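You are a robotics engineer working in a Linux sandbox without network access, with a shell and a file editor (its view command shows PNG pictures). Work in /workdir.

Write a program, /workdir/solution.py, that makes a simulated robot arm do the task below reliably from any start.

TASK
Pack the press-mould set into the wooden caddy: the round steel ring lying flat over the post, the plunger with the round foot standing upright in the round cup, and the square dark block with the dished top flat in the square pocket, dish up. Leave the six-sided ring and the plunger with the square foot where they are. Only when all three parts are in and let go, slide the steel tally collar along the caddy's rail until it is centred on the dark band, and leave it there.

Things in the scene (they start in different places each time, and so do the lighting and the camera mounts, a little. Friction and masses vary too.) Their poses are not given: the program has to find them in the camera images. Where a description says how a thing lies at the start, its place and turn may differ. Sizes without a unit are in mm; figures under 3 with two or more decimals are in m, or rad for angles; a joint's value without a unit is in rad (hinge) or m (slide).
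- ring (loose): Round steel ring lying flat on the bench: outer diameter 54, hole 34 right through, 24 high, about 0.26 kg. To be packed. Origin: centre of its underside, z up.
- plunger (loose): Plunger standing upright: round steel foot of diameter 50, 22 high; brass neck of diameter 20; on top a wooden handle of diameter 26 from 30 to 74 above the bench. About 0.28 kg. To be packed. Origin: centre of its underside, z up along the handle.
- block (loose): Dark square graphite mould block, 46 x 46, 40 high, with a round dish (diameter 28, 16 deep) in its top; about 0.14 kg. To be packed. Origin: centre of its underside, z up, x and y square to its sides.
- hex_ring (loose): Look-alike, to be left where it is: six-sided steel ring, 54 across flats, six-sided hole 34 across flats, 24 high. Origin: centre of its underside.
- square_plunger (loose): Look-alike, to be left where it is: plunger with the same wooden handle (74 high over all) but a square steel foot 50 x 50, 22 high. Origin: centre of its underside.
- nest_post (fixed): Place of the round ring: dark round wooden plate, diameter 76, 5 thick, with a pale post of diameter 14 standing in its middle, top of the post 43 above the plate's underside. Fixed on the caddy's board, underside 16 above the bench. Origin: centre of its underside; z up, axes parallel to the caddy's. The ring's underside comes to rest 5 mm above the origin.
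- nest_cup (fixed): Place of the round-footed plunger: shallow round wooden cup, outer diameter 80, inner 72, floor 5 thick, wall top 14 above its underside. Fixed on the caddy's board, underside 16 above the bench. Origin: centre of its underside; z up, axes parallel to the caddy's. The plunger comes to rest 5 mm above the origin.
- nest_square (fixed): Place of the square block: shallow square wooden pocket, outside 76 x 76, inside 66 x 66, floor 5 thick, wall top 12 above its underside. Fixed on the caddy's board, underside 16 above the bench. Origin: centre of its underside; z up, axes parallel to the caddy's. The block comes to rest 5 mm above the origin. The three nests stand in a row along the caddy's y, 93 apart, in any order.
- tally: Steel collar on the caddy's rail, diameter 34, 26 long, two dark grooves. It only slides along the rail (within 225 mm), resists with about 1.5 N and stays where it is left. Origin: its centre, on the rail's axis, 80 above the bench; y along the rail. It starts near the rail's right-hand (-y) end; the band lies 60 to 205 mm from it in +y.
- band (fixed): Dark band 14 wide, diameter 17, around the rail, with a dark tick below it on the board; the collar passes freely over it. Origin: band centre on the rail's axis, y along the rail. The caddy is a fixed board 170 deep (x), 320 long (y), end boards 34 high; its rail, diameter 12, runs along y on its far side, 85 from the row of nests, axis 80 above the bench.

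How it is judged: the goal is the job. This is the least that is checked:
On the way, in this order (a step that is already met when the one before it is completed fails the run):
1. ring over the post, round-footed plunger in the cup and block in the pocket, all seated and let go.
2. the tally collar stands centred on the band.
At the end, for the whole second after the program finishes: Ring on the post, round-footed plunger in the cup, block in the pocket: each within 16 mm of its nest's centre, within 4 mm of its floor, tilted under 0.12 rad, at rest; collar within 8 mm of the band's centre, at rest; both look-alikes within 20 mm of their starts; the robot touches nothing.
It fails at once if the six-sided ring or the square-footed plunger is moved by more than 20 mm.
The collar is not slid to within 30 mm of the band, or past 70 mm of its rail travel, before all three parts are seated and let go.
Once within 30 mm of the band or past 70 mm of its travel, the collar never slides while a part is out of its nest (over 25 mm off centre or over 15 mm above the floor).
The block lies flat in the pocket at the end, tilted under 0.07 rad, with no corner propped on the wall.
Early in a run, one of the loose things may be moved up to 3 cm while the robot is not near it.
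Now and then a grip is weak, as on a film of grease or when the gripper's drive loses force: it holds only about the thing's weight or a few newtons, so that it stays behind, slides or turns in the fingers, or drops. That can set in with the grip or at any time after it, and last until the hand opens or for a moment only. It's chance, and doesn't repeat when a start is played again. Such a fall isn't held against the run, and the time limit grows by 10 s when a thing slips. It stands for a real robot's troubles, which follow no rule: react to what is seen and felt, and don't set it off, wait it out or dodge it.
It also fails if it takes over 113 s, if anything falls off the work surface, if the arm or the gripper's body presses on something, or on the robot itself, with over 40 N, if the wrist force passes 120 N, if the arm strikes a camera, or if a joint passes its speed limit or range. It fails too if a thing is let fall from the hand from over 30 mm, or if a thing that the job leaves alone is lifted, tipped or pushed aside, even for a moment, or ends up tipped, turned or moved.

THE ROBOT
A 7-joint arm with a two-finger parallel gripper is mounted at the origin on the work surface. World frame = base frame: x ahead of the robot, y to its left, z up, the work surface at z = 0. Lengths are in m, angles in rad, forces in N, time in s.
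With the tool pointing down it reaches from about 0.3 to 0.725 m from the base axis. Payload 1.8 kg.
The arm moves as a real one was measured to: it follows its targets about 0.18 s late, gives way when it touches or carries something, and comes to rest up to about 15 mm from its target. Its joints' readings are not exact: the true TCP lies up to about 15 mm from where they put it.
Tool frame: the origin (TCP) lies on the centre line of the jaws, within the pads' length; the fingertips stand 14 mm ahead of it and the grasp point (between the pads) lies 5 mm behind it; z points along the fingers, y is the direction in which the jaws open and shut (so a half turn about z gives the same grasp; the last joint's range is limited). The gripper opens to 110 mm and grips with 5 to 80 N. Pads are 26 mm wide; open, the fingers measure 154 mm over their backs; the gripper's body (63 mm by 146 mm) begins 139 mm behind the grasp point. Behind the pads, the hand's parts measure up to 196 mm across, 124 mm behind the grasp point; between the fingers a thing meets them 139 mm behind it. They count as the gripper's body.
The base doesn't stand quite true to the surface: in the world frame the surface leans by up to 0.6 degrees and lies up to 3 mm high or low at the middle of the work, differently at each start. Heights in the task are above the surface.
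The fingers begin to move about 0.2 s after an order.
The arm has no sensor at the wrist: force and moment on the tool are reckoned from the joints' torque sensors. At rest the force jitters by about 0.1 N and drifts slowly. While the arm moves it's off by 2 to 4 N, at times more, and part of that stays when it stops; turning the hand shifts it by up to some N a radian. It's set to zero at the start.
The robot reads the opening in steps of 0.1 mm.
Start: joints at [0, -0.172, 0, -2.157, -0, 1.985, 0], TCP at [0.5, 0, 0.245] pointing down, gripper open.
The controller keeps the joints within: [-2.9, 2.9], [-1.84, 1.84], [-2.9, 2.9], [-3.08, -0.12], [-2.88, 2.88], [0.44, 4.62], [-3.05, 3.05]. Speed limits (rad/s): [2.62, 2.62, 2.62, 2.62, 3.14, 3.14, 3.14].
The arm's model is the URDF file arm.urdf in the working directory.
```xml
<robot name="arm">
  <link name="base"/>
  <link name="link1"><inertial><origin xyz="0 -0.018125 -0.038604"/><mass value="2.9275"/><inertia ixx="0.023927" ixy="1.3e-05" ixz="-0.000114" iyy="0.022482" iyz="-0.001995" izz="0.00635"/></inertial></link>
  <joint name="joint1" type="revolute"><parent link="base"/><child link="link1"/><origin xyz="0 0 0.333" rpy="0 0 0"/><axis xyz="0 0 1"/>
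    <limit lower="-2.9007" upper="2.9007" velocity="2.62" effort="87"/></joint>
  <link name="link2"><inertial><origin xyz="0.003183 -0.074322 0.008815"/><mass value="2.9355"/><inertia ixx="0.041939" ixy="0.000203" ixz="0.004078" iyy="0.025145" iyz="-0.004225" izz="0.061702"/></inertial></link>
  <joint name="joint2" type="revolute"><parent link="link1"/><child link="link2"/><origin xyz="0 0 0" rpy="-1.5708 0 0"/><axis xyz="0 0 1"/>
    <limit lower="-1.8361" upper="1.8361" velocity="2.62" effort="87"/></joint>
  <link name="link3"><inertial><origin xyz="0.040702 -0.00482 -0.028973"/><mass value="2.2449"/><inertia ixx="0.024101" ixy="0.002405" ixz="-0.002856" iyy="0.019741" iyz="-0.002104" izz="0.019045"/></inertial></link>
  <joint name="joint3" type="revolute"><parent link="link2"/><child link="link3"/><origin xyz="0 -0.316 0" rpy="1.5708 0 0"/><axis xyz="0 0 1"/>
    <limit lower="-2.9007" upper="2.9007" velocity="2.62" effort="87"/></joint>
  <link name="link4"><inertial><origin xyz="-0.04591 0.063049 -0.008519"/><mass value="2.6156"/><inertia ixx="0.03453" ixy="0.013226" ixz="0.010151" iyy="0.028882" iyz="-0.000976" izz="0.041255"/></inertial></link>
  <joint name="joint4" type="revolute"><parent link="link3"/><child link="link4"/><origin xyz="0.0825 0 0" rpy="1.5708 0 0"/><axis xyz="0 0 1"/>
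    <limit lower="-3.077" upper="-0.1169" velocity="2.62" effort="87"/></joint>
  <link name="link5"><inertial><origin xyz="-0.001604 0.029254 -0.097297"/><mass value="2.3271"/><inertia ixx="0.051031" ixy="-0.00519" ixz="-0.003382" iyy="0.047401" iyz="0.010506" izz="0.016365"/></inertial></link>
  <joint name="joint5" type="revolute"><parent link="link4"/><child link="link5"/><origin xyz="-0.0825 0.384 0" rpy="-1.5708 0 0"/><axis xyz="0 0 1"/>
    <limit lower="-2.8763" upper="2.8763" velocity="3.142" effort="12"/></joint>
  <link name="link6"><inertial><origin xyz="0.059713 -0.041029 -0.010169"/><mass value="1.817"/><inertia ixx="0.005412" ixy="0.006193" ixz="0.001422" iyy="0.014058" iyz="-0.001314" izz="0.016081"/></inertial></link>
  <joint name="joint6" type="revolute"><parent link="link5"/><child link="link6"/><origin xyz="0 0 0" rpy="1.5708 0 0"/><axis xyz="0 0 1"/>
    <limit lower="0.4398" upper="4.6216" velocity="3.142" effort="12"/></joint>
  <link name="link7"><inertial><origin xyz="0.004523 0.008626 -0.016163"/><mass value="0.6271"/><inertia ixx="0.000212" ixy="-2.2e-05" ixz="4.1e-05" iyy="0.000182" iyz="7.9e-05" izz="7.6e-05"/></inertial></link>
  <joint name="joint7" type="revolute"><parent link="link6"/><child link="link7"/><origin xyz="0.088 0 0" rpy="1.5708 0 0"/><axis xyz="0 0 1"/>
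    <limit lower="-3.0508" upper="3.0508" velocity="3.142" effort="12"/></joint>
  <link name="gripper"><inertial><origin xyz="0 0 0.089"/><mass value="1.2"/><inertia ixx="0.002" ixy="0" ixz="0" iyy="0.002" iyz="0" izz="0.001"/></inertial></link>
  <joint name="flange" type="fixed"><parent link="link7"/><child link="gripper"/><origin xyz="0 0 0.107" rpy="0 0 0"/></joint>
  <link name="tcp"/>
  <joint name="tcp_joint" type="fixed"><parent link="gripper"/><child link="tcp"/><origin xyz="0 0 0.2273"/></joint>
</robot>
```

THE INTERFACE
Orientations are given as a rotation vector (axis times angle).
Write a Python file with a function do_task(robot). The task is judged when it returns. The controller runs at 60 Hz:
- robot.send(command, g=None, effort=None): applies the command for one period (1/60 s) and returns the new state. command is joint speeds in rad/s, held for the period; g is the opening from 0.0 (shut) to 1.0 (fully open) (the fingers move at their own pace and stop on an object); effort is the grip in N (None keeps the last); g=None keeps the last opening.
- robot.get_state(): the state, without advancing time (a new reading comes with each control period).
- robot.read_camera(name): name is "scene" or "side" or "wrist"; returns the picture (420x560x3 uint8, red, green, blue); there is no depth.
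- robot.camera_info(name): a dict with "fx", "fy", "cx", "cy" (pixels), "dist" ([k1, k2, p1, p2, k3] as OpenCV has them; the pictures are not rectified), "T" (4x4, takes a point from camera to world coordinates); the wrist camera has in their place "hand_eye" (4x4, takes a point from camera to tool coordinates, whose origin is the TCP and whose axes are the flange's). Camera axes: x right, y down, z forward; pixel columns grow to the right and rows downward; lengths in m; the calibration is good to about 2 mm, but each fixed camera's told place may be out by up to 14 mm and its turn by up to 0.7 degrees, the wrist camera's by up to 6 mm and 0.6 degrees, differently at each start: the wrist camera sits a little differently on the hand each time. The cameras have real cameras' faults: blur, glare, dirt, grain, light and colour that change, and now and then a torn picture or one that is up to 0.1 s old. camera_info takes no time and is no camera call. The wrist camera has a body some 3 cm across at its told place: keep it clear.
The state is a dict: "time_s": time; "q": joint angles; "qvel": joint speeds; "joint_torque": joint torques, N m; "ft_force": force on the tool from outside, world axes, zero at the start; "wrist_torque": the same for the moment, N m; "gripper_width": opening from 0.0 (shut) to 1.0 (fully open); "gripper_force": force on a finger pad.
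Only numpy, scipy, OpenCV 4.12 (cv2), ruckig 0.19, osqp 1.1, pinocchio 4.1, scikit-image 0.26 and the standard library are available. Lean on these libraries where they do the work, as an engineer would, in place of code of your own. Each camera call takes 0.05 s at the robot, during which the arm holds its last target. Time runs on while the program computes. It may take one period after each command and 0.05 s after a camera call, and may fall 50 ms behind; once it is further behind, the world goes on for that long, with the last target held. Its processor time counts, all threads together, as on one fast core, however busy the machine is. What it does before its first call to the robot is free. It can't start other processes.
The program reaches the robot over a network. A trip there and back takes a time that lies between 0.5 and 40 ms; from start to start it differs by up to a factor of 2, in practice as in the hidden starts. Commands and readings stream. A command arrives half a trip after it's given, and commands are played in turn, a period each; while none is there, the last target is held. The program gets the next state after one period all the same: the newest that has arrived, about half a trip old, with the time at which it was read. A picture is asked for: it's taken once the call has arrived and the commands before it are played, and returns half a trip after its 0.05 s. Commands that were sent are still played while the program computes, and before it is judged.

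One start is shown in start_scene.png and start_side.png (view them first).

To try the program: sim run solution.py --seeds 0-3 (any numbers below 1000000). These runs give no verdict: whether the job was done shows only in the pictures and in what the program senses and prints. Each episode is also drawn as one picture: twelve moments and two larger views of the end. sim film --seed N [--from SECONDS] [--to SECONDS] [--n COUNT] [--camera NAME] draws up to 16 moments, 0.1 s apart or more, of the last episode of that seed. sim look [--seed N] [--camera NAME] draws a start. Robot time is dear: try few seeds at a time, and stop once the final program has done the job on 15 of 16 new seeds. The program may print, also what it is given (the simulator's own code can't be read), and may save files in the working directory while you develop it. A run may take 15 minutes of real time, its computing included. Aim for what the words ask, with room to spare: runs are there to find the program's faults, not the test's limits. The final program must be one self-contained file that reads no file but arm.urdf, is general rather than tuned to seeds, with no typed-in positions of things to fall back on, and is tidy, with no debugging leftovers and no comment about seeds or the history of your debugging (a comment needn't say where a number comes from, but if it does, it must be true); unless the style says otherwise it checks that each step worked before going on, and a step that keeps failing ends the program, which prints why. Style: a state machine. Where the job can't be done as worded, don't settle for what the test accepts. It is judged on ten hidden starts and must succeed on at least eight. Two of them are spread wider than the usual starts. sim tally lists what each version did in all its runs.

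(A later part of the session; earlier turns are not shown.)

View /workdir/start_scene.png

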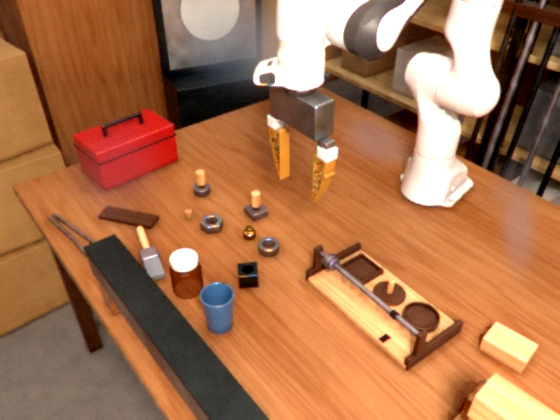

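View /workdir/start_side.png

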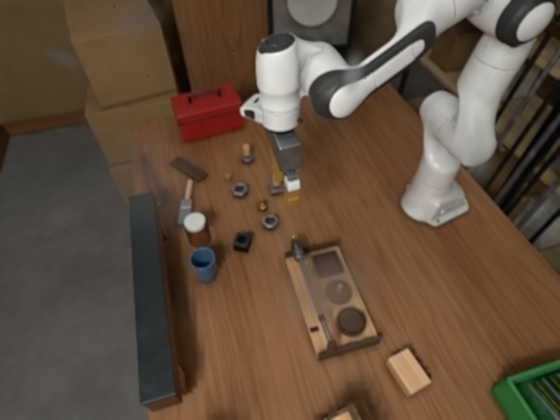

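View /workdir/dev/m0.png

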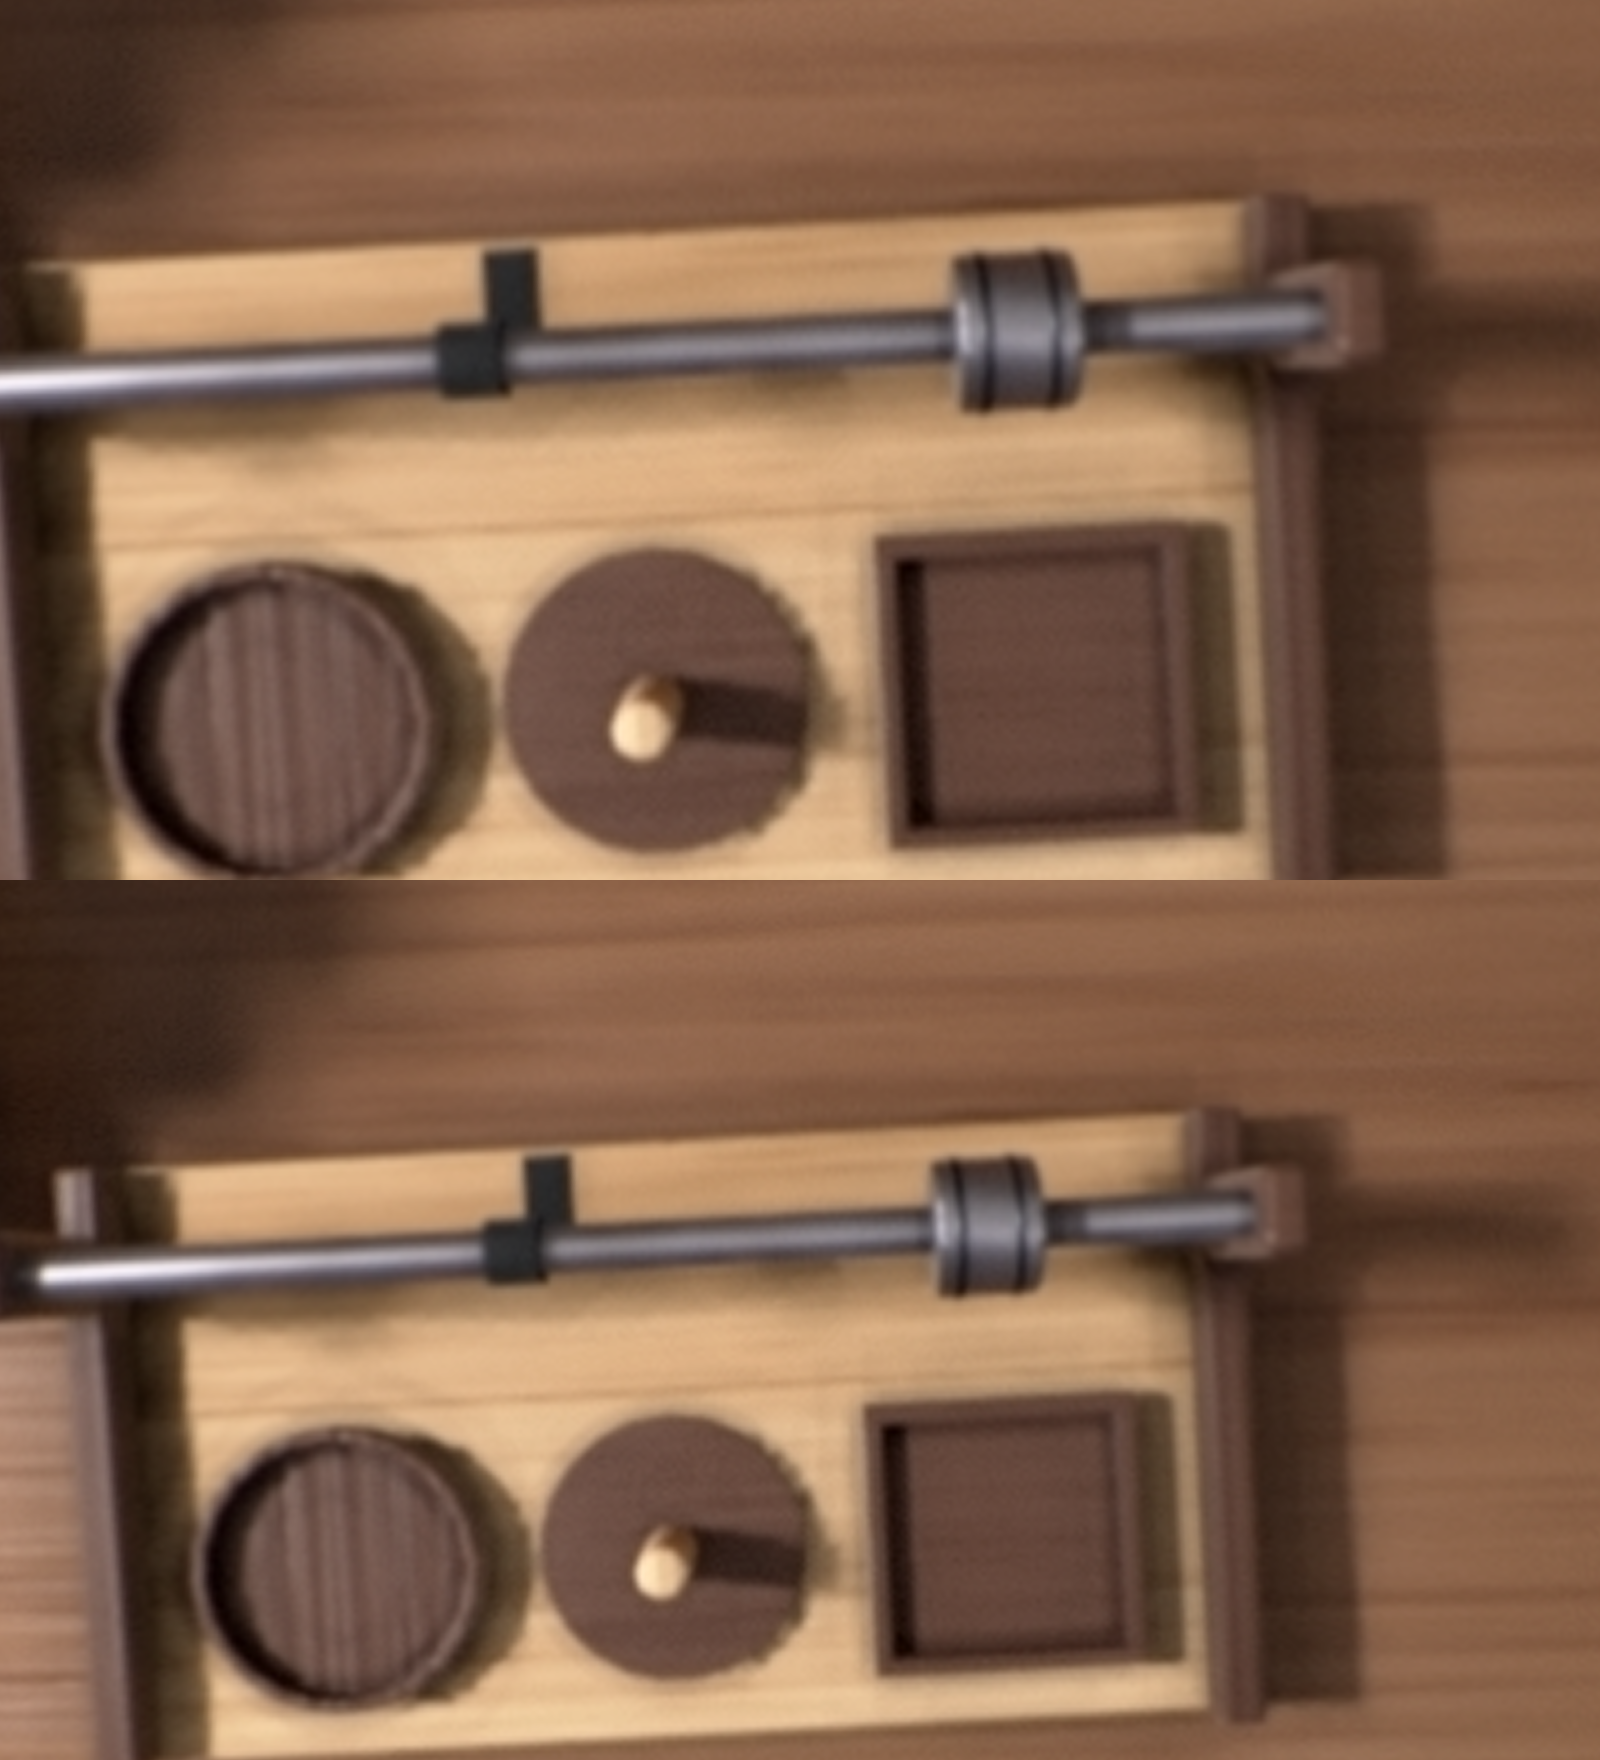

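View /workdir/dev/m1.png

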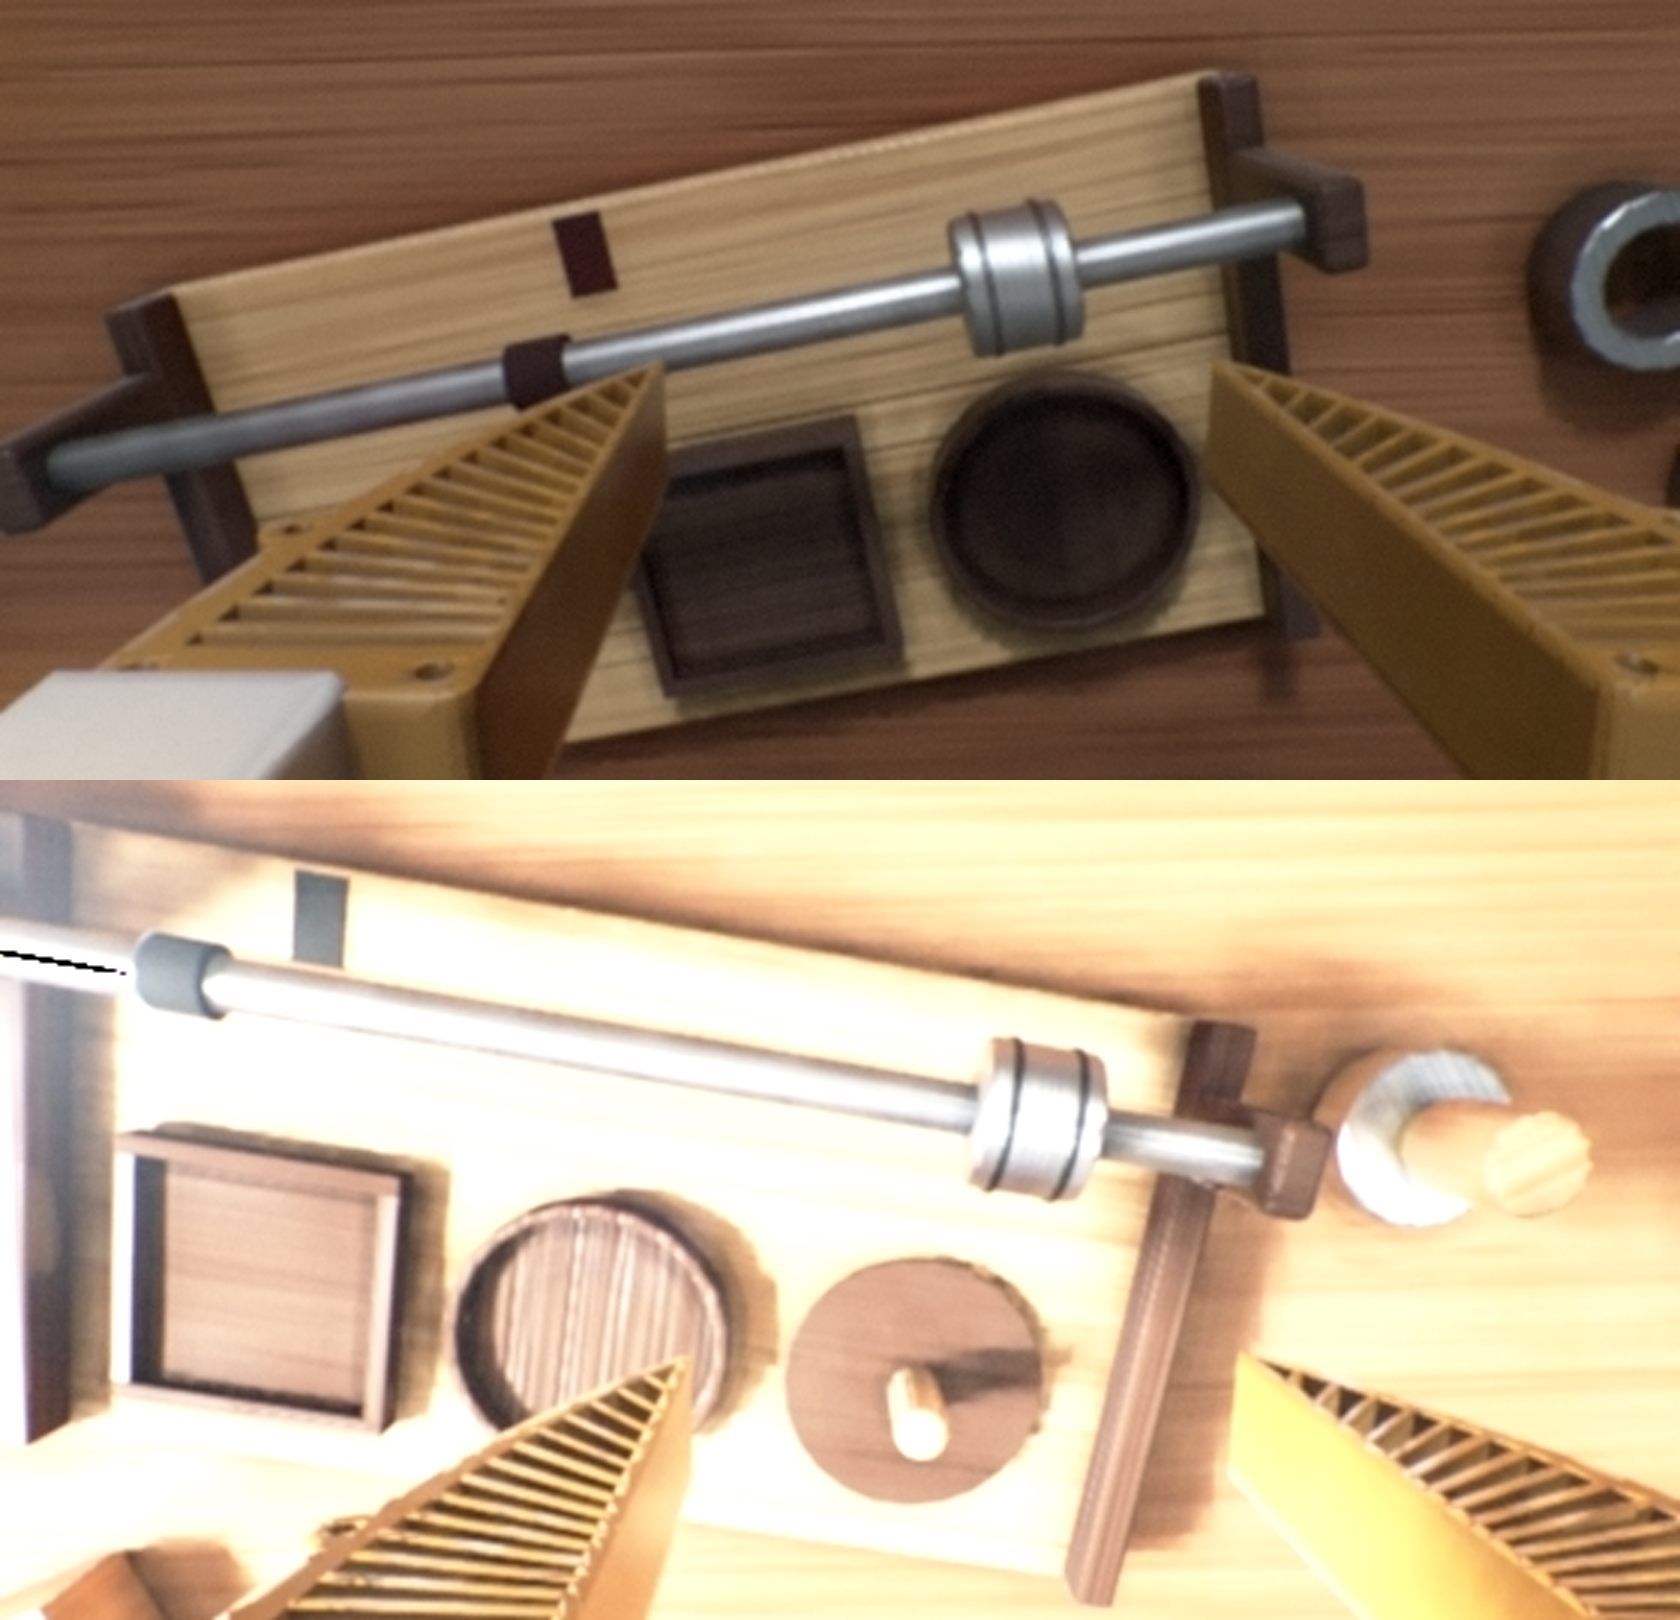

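```bash
cd /workdir; cat > dev/src/2_shapes.py <<'EOF'
# ---------------------------------------------------------------------------- shapes

def frame(position, yaw=0.0):
    pose = np.eye(4)
    pose[:3, :3], pose[:3, 3] = rot_z(yaw), position
    return pose


def apply(pose, points):
    return points @ pose[:3, :3].T + pose[:3, 3]


def yaw_of(pose):
    return np.arctan2(pose[1, 0], pose[0, 0])


def sample_lines(lines, spacing):
    """Points along straight lines, and the lines' directions at them."""
    points, tangents = [], []
    for start, end in np.asarray(lines, float):
        length = np.linalg.norm(end - start)
        count = max(2, round(length / spacing))
        points.append(start + np.outer((np.arange(count) + 0.5) / count, end - start))
        tangents.append(np.tile((end - start) / length, (count, 1)))
    return np.vstack(points), np.vstack(tangents)


class Prism:
    """A prism or cylinder, given in mm. One that is not solid is only its top outline (a hole's rim)."""

    def __init__(self, sides, across, low, high, at=(0, 0, 0), along_y=False, solid=True):
        self.round, self.solid = sides == 0, solid
        count = sides or 24
        angles = 2 * np.pi * (np.arange(count) + 0.5) / count
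        half = np.broadcast_to(across, 2) / 2000
        self.corners = np.c_[np.cos(angles), np.sin(angles)] * half / (1 if self.round else np.cos(np.pi / count))
        self.radius, self.low, self.high = half[0], low / 1000, high / 1000
        self.pose = frame(np.array(at) / 1000)
        if along_y:
            self.pose[:3, :3] = [[1, 0, 0], [0, 0, 1], [0, -1, 0]]

    def outline(self, height):
        return apply(self.pose, np.c_[self.corners, np.full(len(self.corners), height)])

    def vertices(self):
        return np.vstack([self.outline(self.low), self.outline(self.high)])

    def edges(self):
        """The edges that do not depend on where the prism is seen from."""
        lines = []
        for height in (self.low, self.high) if self.solid else (self.high,):
            ring = self.outline(height)
            lines += zip(ring, np.roll(ring, -1, axis=0))
        return lines

    def flanks(self, eye):
        """The two lengthwise lines that bound a solid prism as seen from the eye."""
        eye = apply(np.linalg.inv(self.pose), eye)[:2]
        if not self.solid or np.linalg.norm(eye) < 2 * self.radius or self.high - self.low < 0.013:
            return []
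        rays = self.corners - eye
        sideways = (rays @ [-eye[1], eye[0]]) / (rays @ -eye)
        low, high = self.outline(self.low), self.outline(self.high)
        return [(low[i], high[i]) for i in (sideways.argmin(), sideways.argmax())]

    def faces(self):
        """Outward normals and offsets of the faces."""
        sides = np.roll(self.corners, -1, axis=0) - self.corners
        normals = np.c_[sides[:, 1], -sides[:, 0], np.zeros(len(sides))] / np.linalg.norm(sides, axis=1)[:, None]
        offsets = np.r_[np.sum(normals[:, :2] * self.corners, axis=1), self.high, -self.low]
        normals = np.vstack([normals, [0, 0, 1], [0, 0, -1]]) @ self.pose[:3, :3].T
        return normals, offsets + normals @ self.pose[:3, 3]


class Shape:
    """A rigid thing as the camera sees it: the edges of its prisms, and any further lines."""

    def __init__(self, prisms=(), lines=(), spacing=0.004, symmetry=None, levels=()):
        self.solids = [prism for prism in prisms if prism.solid]
        self.spacing, self.symmetry, self.levels = spacing, symmetry, levels
        self.points, self.tangents = sample_lines([e for prism in prisms for e in prism.edges()] + list(lines), spacing)
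        if self.solids:
            faces = [prism.faces() for prism in self.solids]
            self.normals, self.offsets = (np.concatenate(part) for part in zip(*faces))
            self.first_face = np.cumsum([0] + [len(offsets) for _, offsets in faces[:-1]])

    def hides(self, points, eye):
        """Which points lie behind one of the solids, seen from the eye (all in the shape's frame)."""
        room = self.offsets - 0.0004 - points @ self.normals.T
        closing = (eye - points) @ self.normals.T + 1e-12
        crossing = room / closing
        enter = np.maximum.reduceat(np.where(closing < 0, crossing, 0), self.first_face, axis=1)
        leave = np.minimum.reduceat(np.where(closing > 0, crossing, 1), self.first_face, axis=1)
        return (np.maximum(enter, 0) < leave).any(axis=1)

    def seen_from(self, eye):
        """Points and tangents of the edges that the shape does not hide itself."""
        points, tangents = self.points, self.tangents
        if not self.solids:
            return points, tangents
        flanks = [line for prism in self.solids for line in prism.flanks(eye)]
        if flanks:
            more_points, more_tangents = sample_lines(flanks, self.spacing)
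            points, tangents = np.vstack([points, more_points]), np.vstack([tangents, more_tangents])
        shown = ~self.hides(points, eye)
        return points[shown], tangents[shown]


HANDLE = [Prism(0, 26, 30, 74)]
SHAPES = {
    "ring": Shape([Prism(0, 54, 0, 24), Prism(0, 34, 0, 24, solid=False)], levels=[0.024]),
    "hex_ring": Shape([Prism(6, 54, 0, 24), Prism(6, 34, 0, 24, solid=False)], symmetry=np.pi / 3, levels=[0.024]),
    "plunger": Shape([Prism(0, 50, 0, 22)] + HANDLE, levels=[0.022, 0.074]),
    "square_plunger": Shape([Prism(4, 50, 0, 22)] + HANDLE, symmetry=np.pi / 2, levels=[0.022, 0.074]),
    "block": Shape([Prism(4, 46, 0, 40), Prism(0, 28, 0, 40, solid=False)], symmetry=np.pi / 2, levels=[0.040]),
}

# The caddy's frame: on the bench, under the middle of the row of nests.
NEST_PITCH, NEST_FLOOR = 0.093, 0.021
RAIL_X, RAIL_Z = 0.085, 0.080


def caddy_shape(order):
    """The caddy, with the nests of the given parts in the order of its y axis."""
    prisms = [Prism(4, (170, 296), 0, 16, at=(32, 0, 0)), Prism(0, 12, -148, 148, at=(85, 0, 80), along_y=True)]
    for y in (-154, 154):
        prisms += [Prism(4, (170, 12), 0, 34, at=(32, y, 0)), Prism(4, (24, 12), 34, 92, at=(85, y, 0))]
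    for part, y in zip(order, (-93, 0, 93)):
        at = (0, y, 16)
        prisms += {"ring": [Prism(0, 76, 0, 5, at), Prism(0, 14, 5, 43, at)],
                   "plunger": [Prism(0, 80, 0, 14, at), Prism(0, 72, 0, 14, at, solid=False)],
                   "block": [Prism(4, 76, 0, 12, at), Prism(4, 66, 0, 12, at, solid=False)]}[part]
    return Shape(prisms, spacing=0.007, levels=[0.024])


CADDIES = {order: caddy_shape(order) for order in permutations(("ring", "plunger", "block"))}
ANY_CADDY = caddy_shape(("plunger",) * 3)
COLLAR = Shape([Prism(0, 34, -13, 13, along_y=True)])
BAND = Shape([Prism(0, 17, -7, 7, along_y=True)], spacing=0.002,
             lines=[((0.007, y, -0.064), (0.029, y, -0.064)) for y in (-0.007, 0.007)])


def finger_outline(side, opening):
    """Corners of one finger and its carriage in the tool frame."""
    return np.array([(x, side * (opening / 2 + out), z) for x, out, z in
                     [(sign * 0.013, out, z) for sign in (-1, 1)
                      for out, z in ((0, 0.014), (0.002, 0.014), (0.024, -0.04), (0, -0.125), (0.046, -0.125))]])


def finger_shape(opening):
    """Those edges of the fingers' gripping faces that the wrist camera sees against the bench."""
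    lines = []
    for y in (-opening / 2, opening / 2):
        lines += [((-0.013, y, TIP_AHEAD), (0.013, y, TIP_AHEAD)), ((-0.013, y, TIP_AHEAD), (-0.013, y, -0.07))]
    return Shape(lines=lines, spacing=0.002)


EOF
cat > dev/src/3_vision.py <<'EOF'
# ---------------------------------------------------------------------------- vision

EDGE_FLOOR = 0.035       # contrast per pixel at which an edge counts half
OPPONENT = np.array([[0.33, 0.34, 0.33], [0.9, 0, -0.9], [-0.5, 1.0, -0.5]], np.float32)


def edge_field(colour):
    """Per pixel: the edge's strength, and its direction as a doubled angle (cos, sin) times that strength."""
    gx, gy = cv2.Sobel(colour, -1, 1, 0, scale=1 / 8), cv2.Sobel(colour, -1, 0, 1, scale=1 / 8)
    xx, xy, yy = (cv2.transform(product, np.ones((1, 3))) for product in (gx * gx, gx * gy, gy * gy))
    return cv2.merge([xx + yy, xx - yy, 2 * xy])


def lookup(image, pixels):
    return cv2.remap(image, pixels.astype(np.float32), None, cv2.INTER_LINEAR)


class Camera:
    def __init__(self, info):
        self.matrix = np.array([[info["fx"], 0, info["cx"]], [0, info["fy"], info["cy"]], [0, 0, 1.0]])
        self.hand_eye = np.array(info["hand_eye"], float)
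        self.maps = cv2.initUndistortRectifyMap(self.matrix, np.array(info["dist"], float), None, self.matrix,
                                                (560, 420), cv2.CV_16SC2)


class View:
    """A wrist picture, as log brightness and two colour contrasts, with the tool pose it was taken from."""

    def __init__(self, camera, picture, tool, opening):
        self.camera, self.tool, self.opening = camera, tool, opening
        self.picture = picture
        straight = cv2.remap(picture, *camera.maps, cv2.INTER_LINEAR, borderMode=cv2.BORDER_REPLICATE)
        smooth = cv2.GaussianBlur(straight.astype(np.float32), (0, 0), 0.7)
        self.colour = cv2.transform(cv2.log(smooth + 20), OPPONENT)
        self.edges = edge_field(self.colour)
        self.clear = None
        self.mask_hand()

    @property
    def pose(self):
        return self.tool @ self.camera.hand_eye

    def project(self, points):
        rays = apply(np.linalg.inv(self.pose), points) @ self.camera.matrix.T
        return rays[..., :2] / rays[..., 2:]

    def mask_hand(self):
        self.clear = np.zeros((420, 560), np.uint8)
        self.clear[4:385, 4:-4] = 1
        for side in (-1, 1):
            self.mask(apply(self.tool, finger_outline(side, self.opening)))

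    def mask(self, points):
        """Leave out the part of the picture that the points span."""
        hull = cv2.convexHull(self.project(points).round().astype(np.int32))
        cv2.fillConvexPoly(self.clear, hull, 0)
        cv2.polylines(self.clear, [hull], True, 0, 6)

    def shows(self, pixels):
        u, v = np.clip(pixels.round().astype(int), 0, [559, 419]).T
        return self.clear[v, u] > 0

    def outline(self, shape, pose):
        """The shape's edge points in sight (in its frame), their pixels and normals, and the share in sight."""
        points, tangents = shape.seen_from(apply(np.linalg.inv(pose), self.pose[:3, 3]))
        pixels = self.project(apply(pose, points))
        along = self.project(apply(pose, points + 1e-3 * tangents)) - pixels
        normals = along[:, ::-1] * [1, -1] / (np.linalg.norm(along, axis=1)[:, None] + 1e-9)
        shown = self.shows(pixels)
        return points[shown], pixels[shown], normals[shown], shown.mean()

    def profiles(self, pixels, normals, steps):
        """Along each normal: the squared contrast in its direction, and the squared contrast in all."""
        field_ = lookup(self.edges, pixels[:, None] + normals[:, None] * steps[:, None])
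        nx, ny = normals.T[:, :, None]
        return field_[..., 1] * (nx * nx - ny * ny) + field_[..., 2] * 2 * nx * ny, field_[..., 0]

    def match(self, shape, pose):
        """How well the picture's edges bear the pose out (0 to 1), and the share of the shape in sight."""
        _, pixels, normals, share = self.outline(shape, pose)
        if len(pixels) < 8:
            return 0.0, 0.0
        aligned, total = self.profiles(pixels, normals, np.array([-0.7, 0, 0.7]))
        return float((aligned / (total + EDGE_FLOOR ** 2)).max(axis=1).mean()), share

    def flatten(self, image, grid, height):
        """The image as it falls on a level plane, on the grid's cells."""
        to_world = np.array([[0, grid.cell, grid.low[0]], [grid.cell, 0, grid.low[1]], [0, 0, height], [0, 0, 1]])
        homography = self.camera.matrix @ np.linalg.inv(self.pose)[:3] @ to_world
        return cv2.warpPerspective(image, homography, grid.size[::-1], flags=cv2.INTER_LINEAR | cv2.WARP_INVERSE_MAP)


class Grid:
    """Cells on the bench: rows run along x, columns along y."""

    def __init__(self, low, high, cell):
        self.low, self.cell = np.array(low, float), cell
        self.size = tuple(int(n) for n in np.ceil((np.array(high) - self.low) / cell))

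    def point(self, index):
        return self.low + np.asarray(index) * self.cell

    def index(self, point):
        return (np.asarray(point)[..., :2] - self.low) / self.cell


def fit(shape, pose, views, sigma, reaches=(5, 3, 2, 2)):
    """Pull the shape's edges onto the pictures'. sigma is how far the pose may be out along and about its axes."""
    sigma, moved = np.array(sigma, float), np.zeros(6)
    for reach in reaches:
        normal_matrix, gradient = np.eye(6), -moved
        for view in views:
            points, pixels, normals, _ = view.outline(shape, pose)
            if len(points) < 8:
                continue
            steps = np.arange(-reach, reach + 0.1, 0.5)
            aligned, total = view.profiles(pixels, normals, steps)
            strength = np.sqrt(np.maximum(aligned, 0))
            peak = np.zeros_like(strength)
            peak[:, 1:-1] = (strength[:, 1:-1] >= strength[:, :-2]) & (strength[:, 1:-1] > strength[:, 2:])
            merit = peak * np.maximum(aligned, 0) / (total + (2 * EDGE_FLOOR) ** 2) * np.exp(-(steps / reach) ** 2)
            rows, best = np.arange(len(points)), np.clip(merit.argmax(axis=1), 1, len(steps) - 2)
            before, top, after = (strength[rows, best + k] for k in (-1, 0, 1))
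            gap = steps[best] + 0.25 * np.clip((after - before) / (2 * top - before - after + 1e-9), -1, 1)
            weight = merit[rows, best] / (1 + (2 * gap / reach) ** 2)
            shifts = np.stack([np.sum((view.project(apply(pose, points + 1e-4 * axis)) - pixels) * normals, axis=1)
                               for axis in np.eye(3)], axis=1) / 1e-4
            jac = np.hstack([shifts, np.cross(points, shifts)]) * sigma
            normal_matrix += jac.T * weight @ jac / 4
            gradient = gradient + jac.T @ (weight * gap) / 4
        step = np.linalg.solve(normal_matrix, gradient)
        moved += step
        pose = pose @ pin.exp6(step * sigma).homogeneous
    return pose


def agreement(shape, pose, views):
    """The match over all views that show most of the shape; 0 if none does."""
    scores = [score for score, share in (view.match(shape, pose) for view in views) if share > 0.6]
    return float(np.mean(scores)) if scores else 0.0


class Scan:
    """Searches one view, over a grid, for the level outlines of upright shapes."""

    def __init__(self, view, grid, floor):
        self.view, self.grid, self.floor, self.fields = view, grid, floor, {}

    def _field(self, level):
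        if level not in self.fields:
            edges = edge_field(self.view.flatten(self.view.colour, self.grid, self.floor + level))
            clear = cv2.erode(self.view.flatten(self.view.clear, self.grid, self.floor + level), None)
            self.fields[level] = edges[..., 1:] * (clear / (edges[..., 0] + (1.5 * EDGE_FLOOR) ** 2))[..., None]
        return self.fields[level]

    def _response(self, shape, yaw):
        response, count = 0, 0
        for level in shape.levels:
            chosen = (np.abs(shape.points[:, 2] - level) < 0.0105) & ~shape.hides(shape.points, np.array([0, 0, 9.0]))
            cells = (shape.points[chosen] @ rot_z(yaw).T)[:, :2] / self.grid.cell
            tx, ty, _ = (shape.tangents[chosen] @ rot_z(yaw).T).T
            half = np.ceil(np.abs(cells).max(axis=0)).astype(int)
            kernel = np.zeros((*(2 * half + 1), 2), np.float32)
            np.add.at(kernel, tuple((cells + half).round().astype(int).T), np.c_[tx * tx - ty * ty, -2 * tx * ty])
            for k in (0, 1):
                response = response + cv2.filter2D(self._field(level)[..., k], -1, kernel[..., k],
                                                   borderType=cv2.BORDER_CONSTANT)
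            count += len(cells)
        return response / count

    def best(self, shape, count, yaws=None):
        """The likeliest poses, each with its response, best first."""
        if yaws is None:
            yaws = np.arange(0, shape.symmetry - 0.01, np.pi / 12) if shape.symmetry else [0.0]
        responses = np.stack([self._response(shape, yaw) for yaw in yaws])
        top = responses.max(axis=0)
        peaks = np.argwhere((top == cv2.dilate(top, np.ones((15, 15), np.uint8))) & (top > 0.15))
        peaks = sorted(map(tuple, peaks), key=lambda index: -top[index])[:count]
        return [(top[i], frame([*self.grid.point(i), self.floor], yaws[responses[:, i[0], i[1]].argmax()]))
                for i in peaks]


EOF
cat > dev/lib.py <<'EOF'
import glob,pickle,time,sys
for f in sorted(glob.glob('/workdir/dev/src/*.py')): exec(compile(open(f).read(),f,'exec'))
np.set_printoptions(precision=4,suppress=True,linewidth=170)
def load(f):
    info,log,shots=pickle.load(open(f,'rb'))
    if 'wrist' in info:
        M=pin.buildModelFromUrdf('arm.urdf'); D=M.createData()
        def fk(q):
            pin.framesForwardKinematics(M,D,q); return D.oMf[M.getFrameId('tcp')].homogeneous.copy()
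        info=info['wrist']; shots=[(im,fk(s['q']),s) for n,im,s,_ in shots[2:10]]
    cam=Camera(info); return cam,[View(cam,im,T,s['gripper_width']*.11) for im,T,s in shots]
def draw(v,items,S=2,mask=False):
    im=cv2.resize(cv2.remap(v.picture,*v.camera.maps,cv2.INTER_LINEAR)[:,:,::-1],None,fx=S,fy=S,interpolation=cv2.INTER_CUBIC)
    if mask: im[cv2.resize(v.clear,None,fx=S,fy=S,interpolation=0)==0]//=2
    for k,(sh,p) in enumerate(items):
        for u in v.outline(sh,p)[1]: cv2.circle(im,tuple(((u+.5)*S-.5).round().astype(int).tolist()),1 if S>1 else 0,[(0,255,0),(255,0,0),(0,0,255),(255,0,255),(255,255,0),(0,255,255)][k%6],-1)
    return im
def tile(ims,n,fn):
    ims=list(ims)+[ims[0]*0]*(-len(ims)%n); cv2.imwrite(fn,np.vstack([np.hstack(ims[i:i+n]) for i in range(0,len(ims),n)]))
FILES=sorted(glob.glob('dev/data/[cs]*.pkl'))
EOF
cat > dev/t1.py <<'EOF'
exec(open('dev/lib.py').read())
ims=[]
for f in FILES:
    cam,vs=load(f)
    m=View(cam,np.median([v.picture for v in vs[:6]],axis=0).astype(np.uint8),np.eye(4),.11); m.clear[4:385,4:-4]=1
    sh=finger_shape(.11)
    c=[(m.match(sh,frame([x,y,z]))[0],x,y,z) for x in np.arange(-.009,.0091,.001) for y in np.arange(-.009,.0091,.001) for z in (-.004,0,.004)]
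    b=max(c); p=fit(sh,frame(b[1:]),[m],[.004]*3+[.005]*3)
    print(f,np.array(b),p[:3,3],pin.log3(p[:3,:3]),m.match(sh,p))
    ims.append(draw(m,[(sh,p)])[400:,200:])
tile(ims,2,'dev/m0.png')
EOF
python3 dev/t1.py
```

View /workdir/dev/m0.png

```text
dev/data/c0.pkl [ 0.7215 -0.004   0.002  -0.004 ] [-0.0042  0.0016 -0.0041] [ 0.0031 -0.0002 -0.0004] (0.7312085182448765, np.float64(1.0))
dev/data/c1.pkl [ 0.772 -0.002 -0.004 -0.004] [-0.0023 -0.0038 -0.0036] [ 0.0004 -0.001   0.0005] (0.7740256390398536, np.float64(1.0))
dev/data/s0_6036.pkl [0.8978 0.001  0.001  0.004 ] [0.0017 0.0005 0.0023] [ 0.0024 -0.0006 -0.0016] (0.9010225997355805, np.float64(1.0))
dev/data/s1_6035.pkl [ 0.7696 -0.004   0.001  -0.004 ] [-0.0042  0.0014 -0.0021] [-0.0018 -0.0007  0.0007] (0.77663560564077, np.float64(1.0))
dev/data/s2_6037.pkl [0.8144 0.004  0.002  0.    ] [0.0042 0.0017 0.0001] [-0.0014  0.0004  0.0011] (0.8089168407367263, np.float64(1.0))
dev/data/s3_6038.pkl [ 0.8721 -0.      0.001  -0.004 ] [ 0.0003  0.0003 -0.0046] [ 0.003  -0.0001 -0.0016] (0.8812577316223998, np.float64(1.0))
dev/data/s4_8175.pkl [ 0.8693 -0.001  -0.001  -0.004 ] [-0.001  -0.0012 -0.0037] [-0.0019 -0.0011  0.0007] (0.867871759231331, np.float64(1.0))
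dev/data/s5_8172.pkl [ 0.8746 -0.002   0.002  -0.004 ] [-0.0013  0.0019 -0.0064] [ 0.0016 -0.0014  0.0001] (0.8894512817138707, np.float64(1.0))
```

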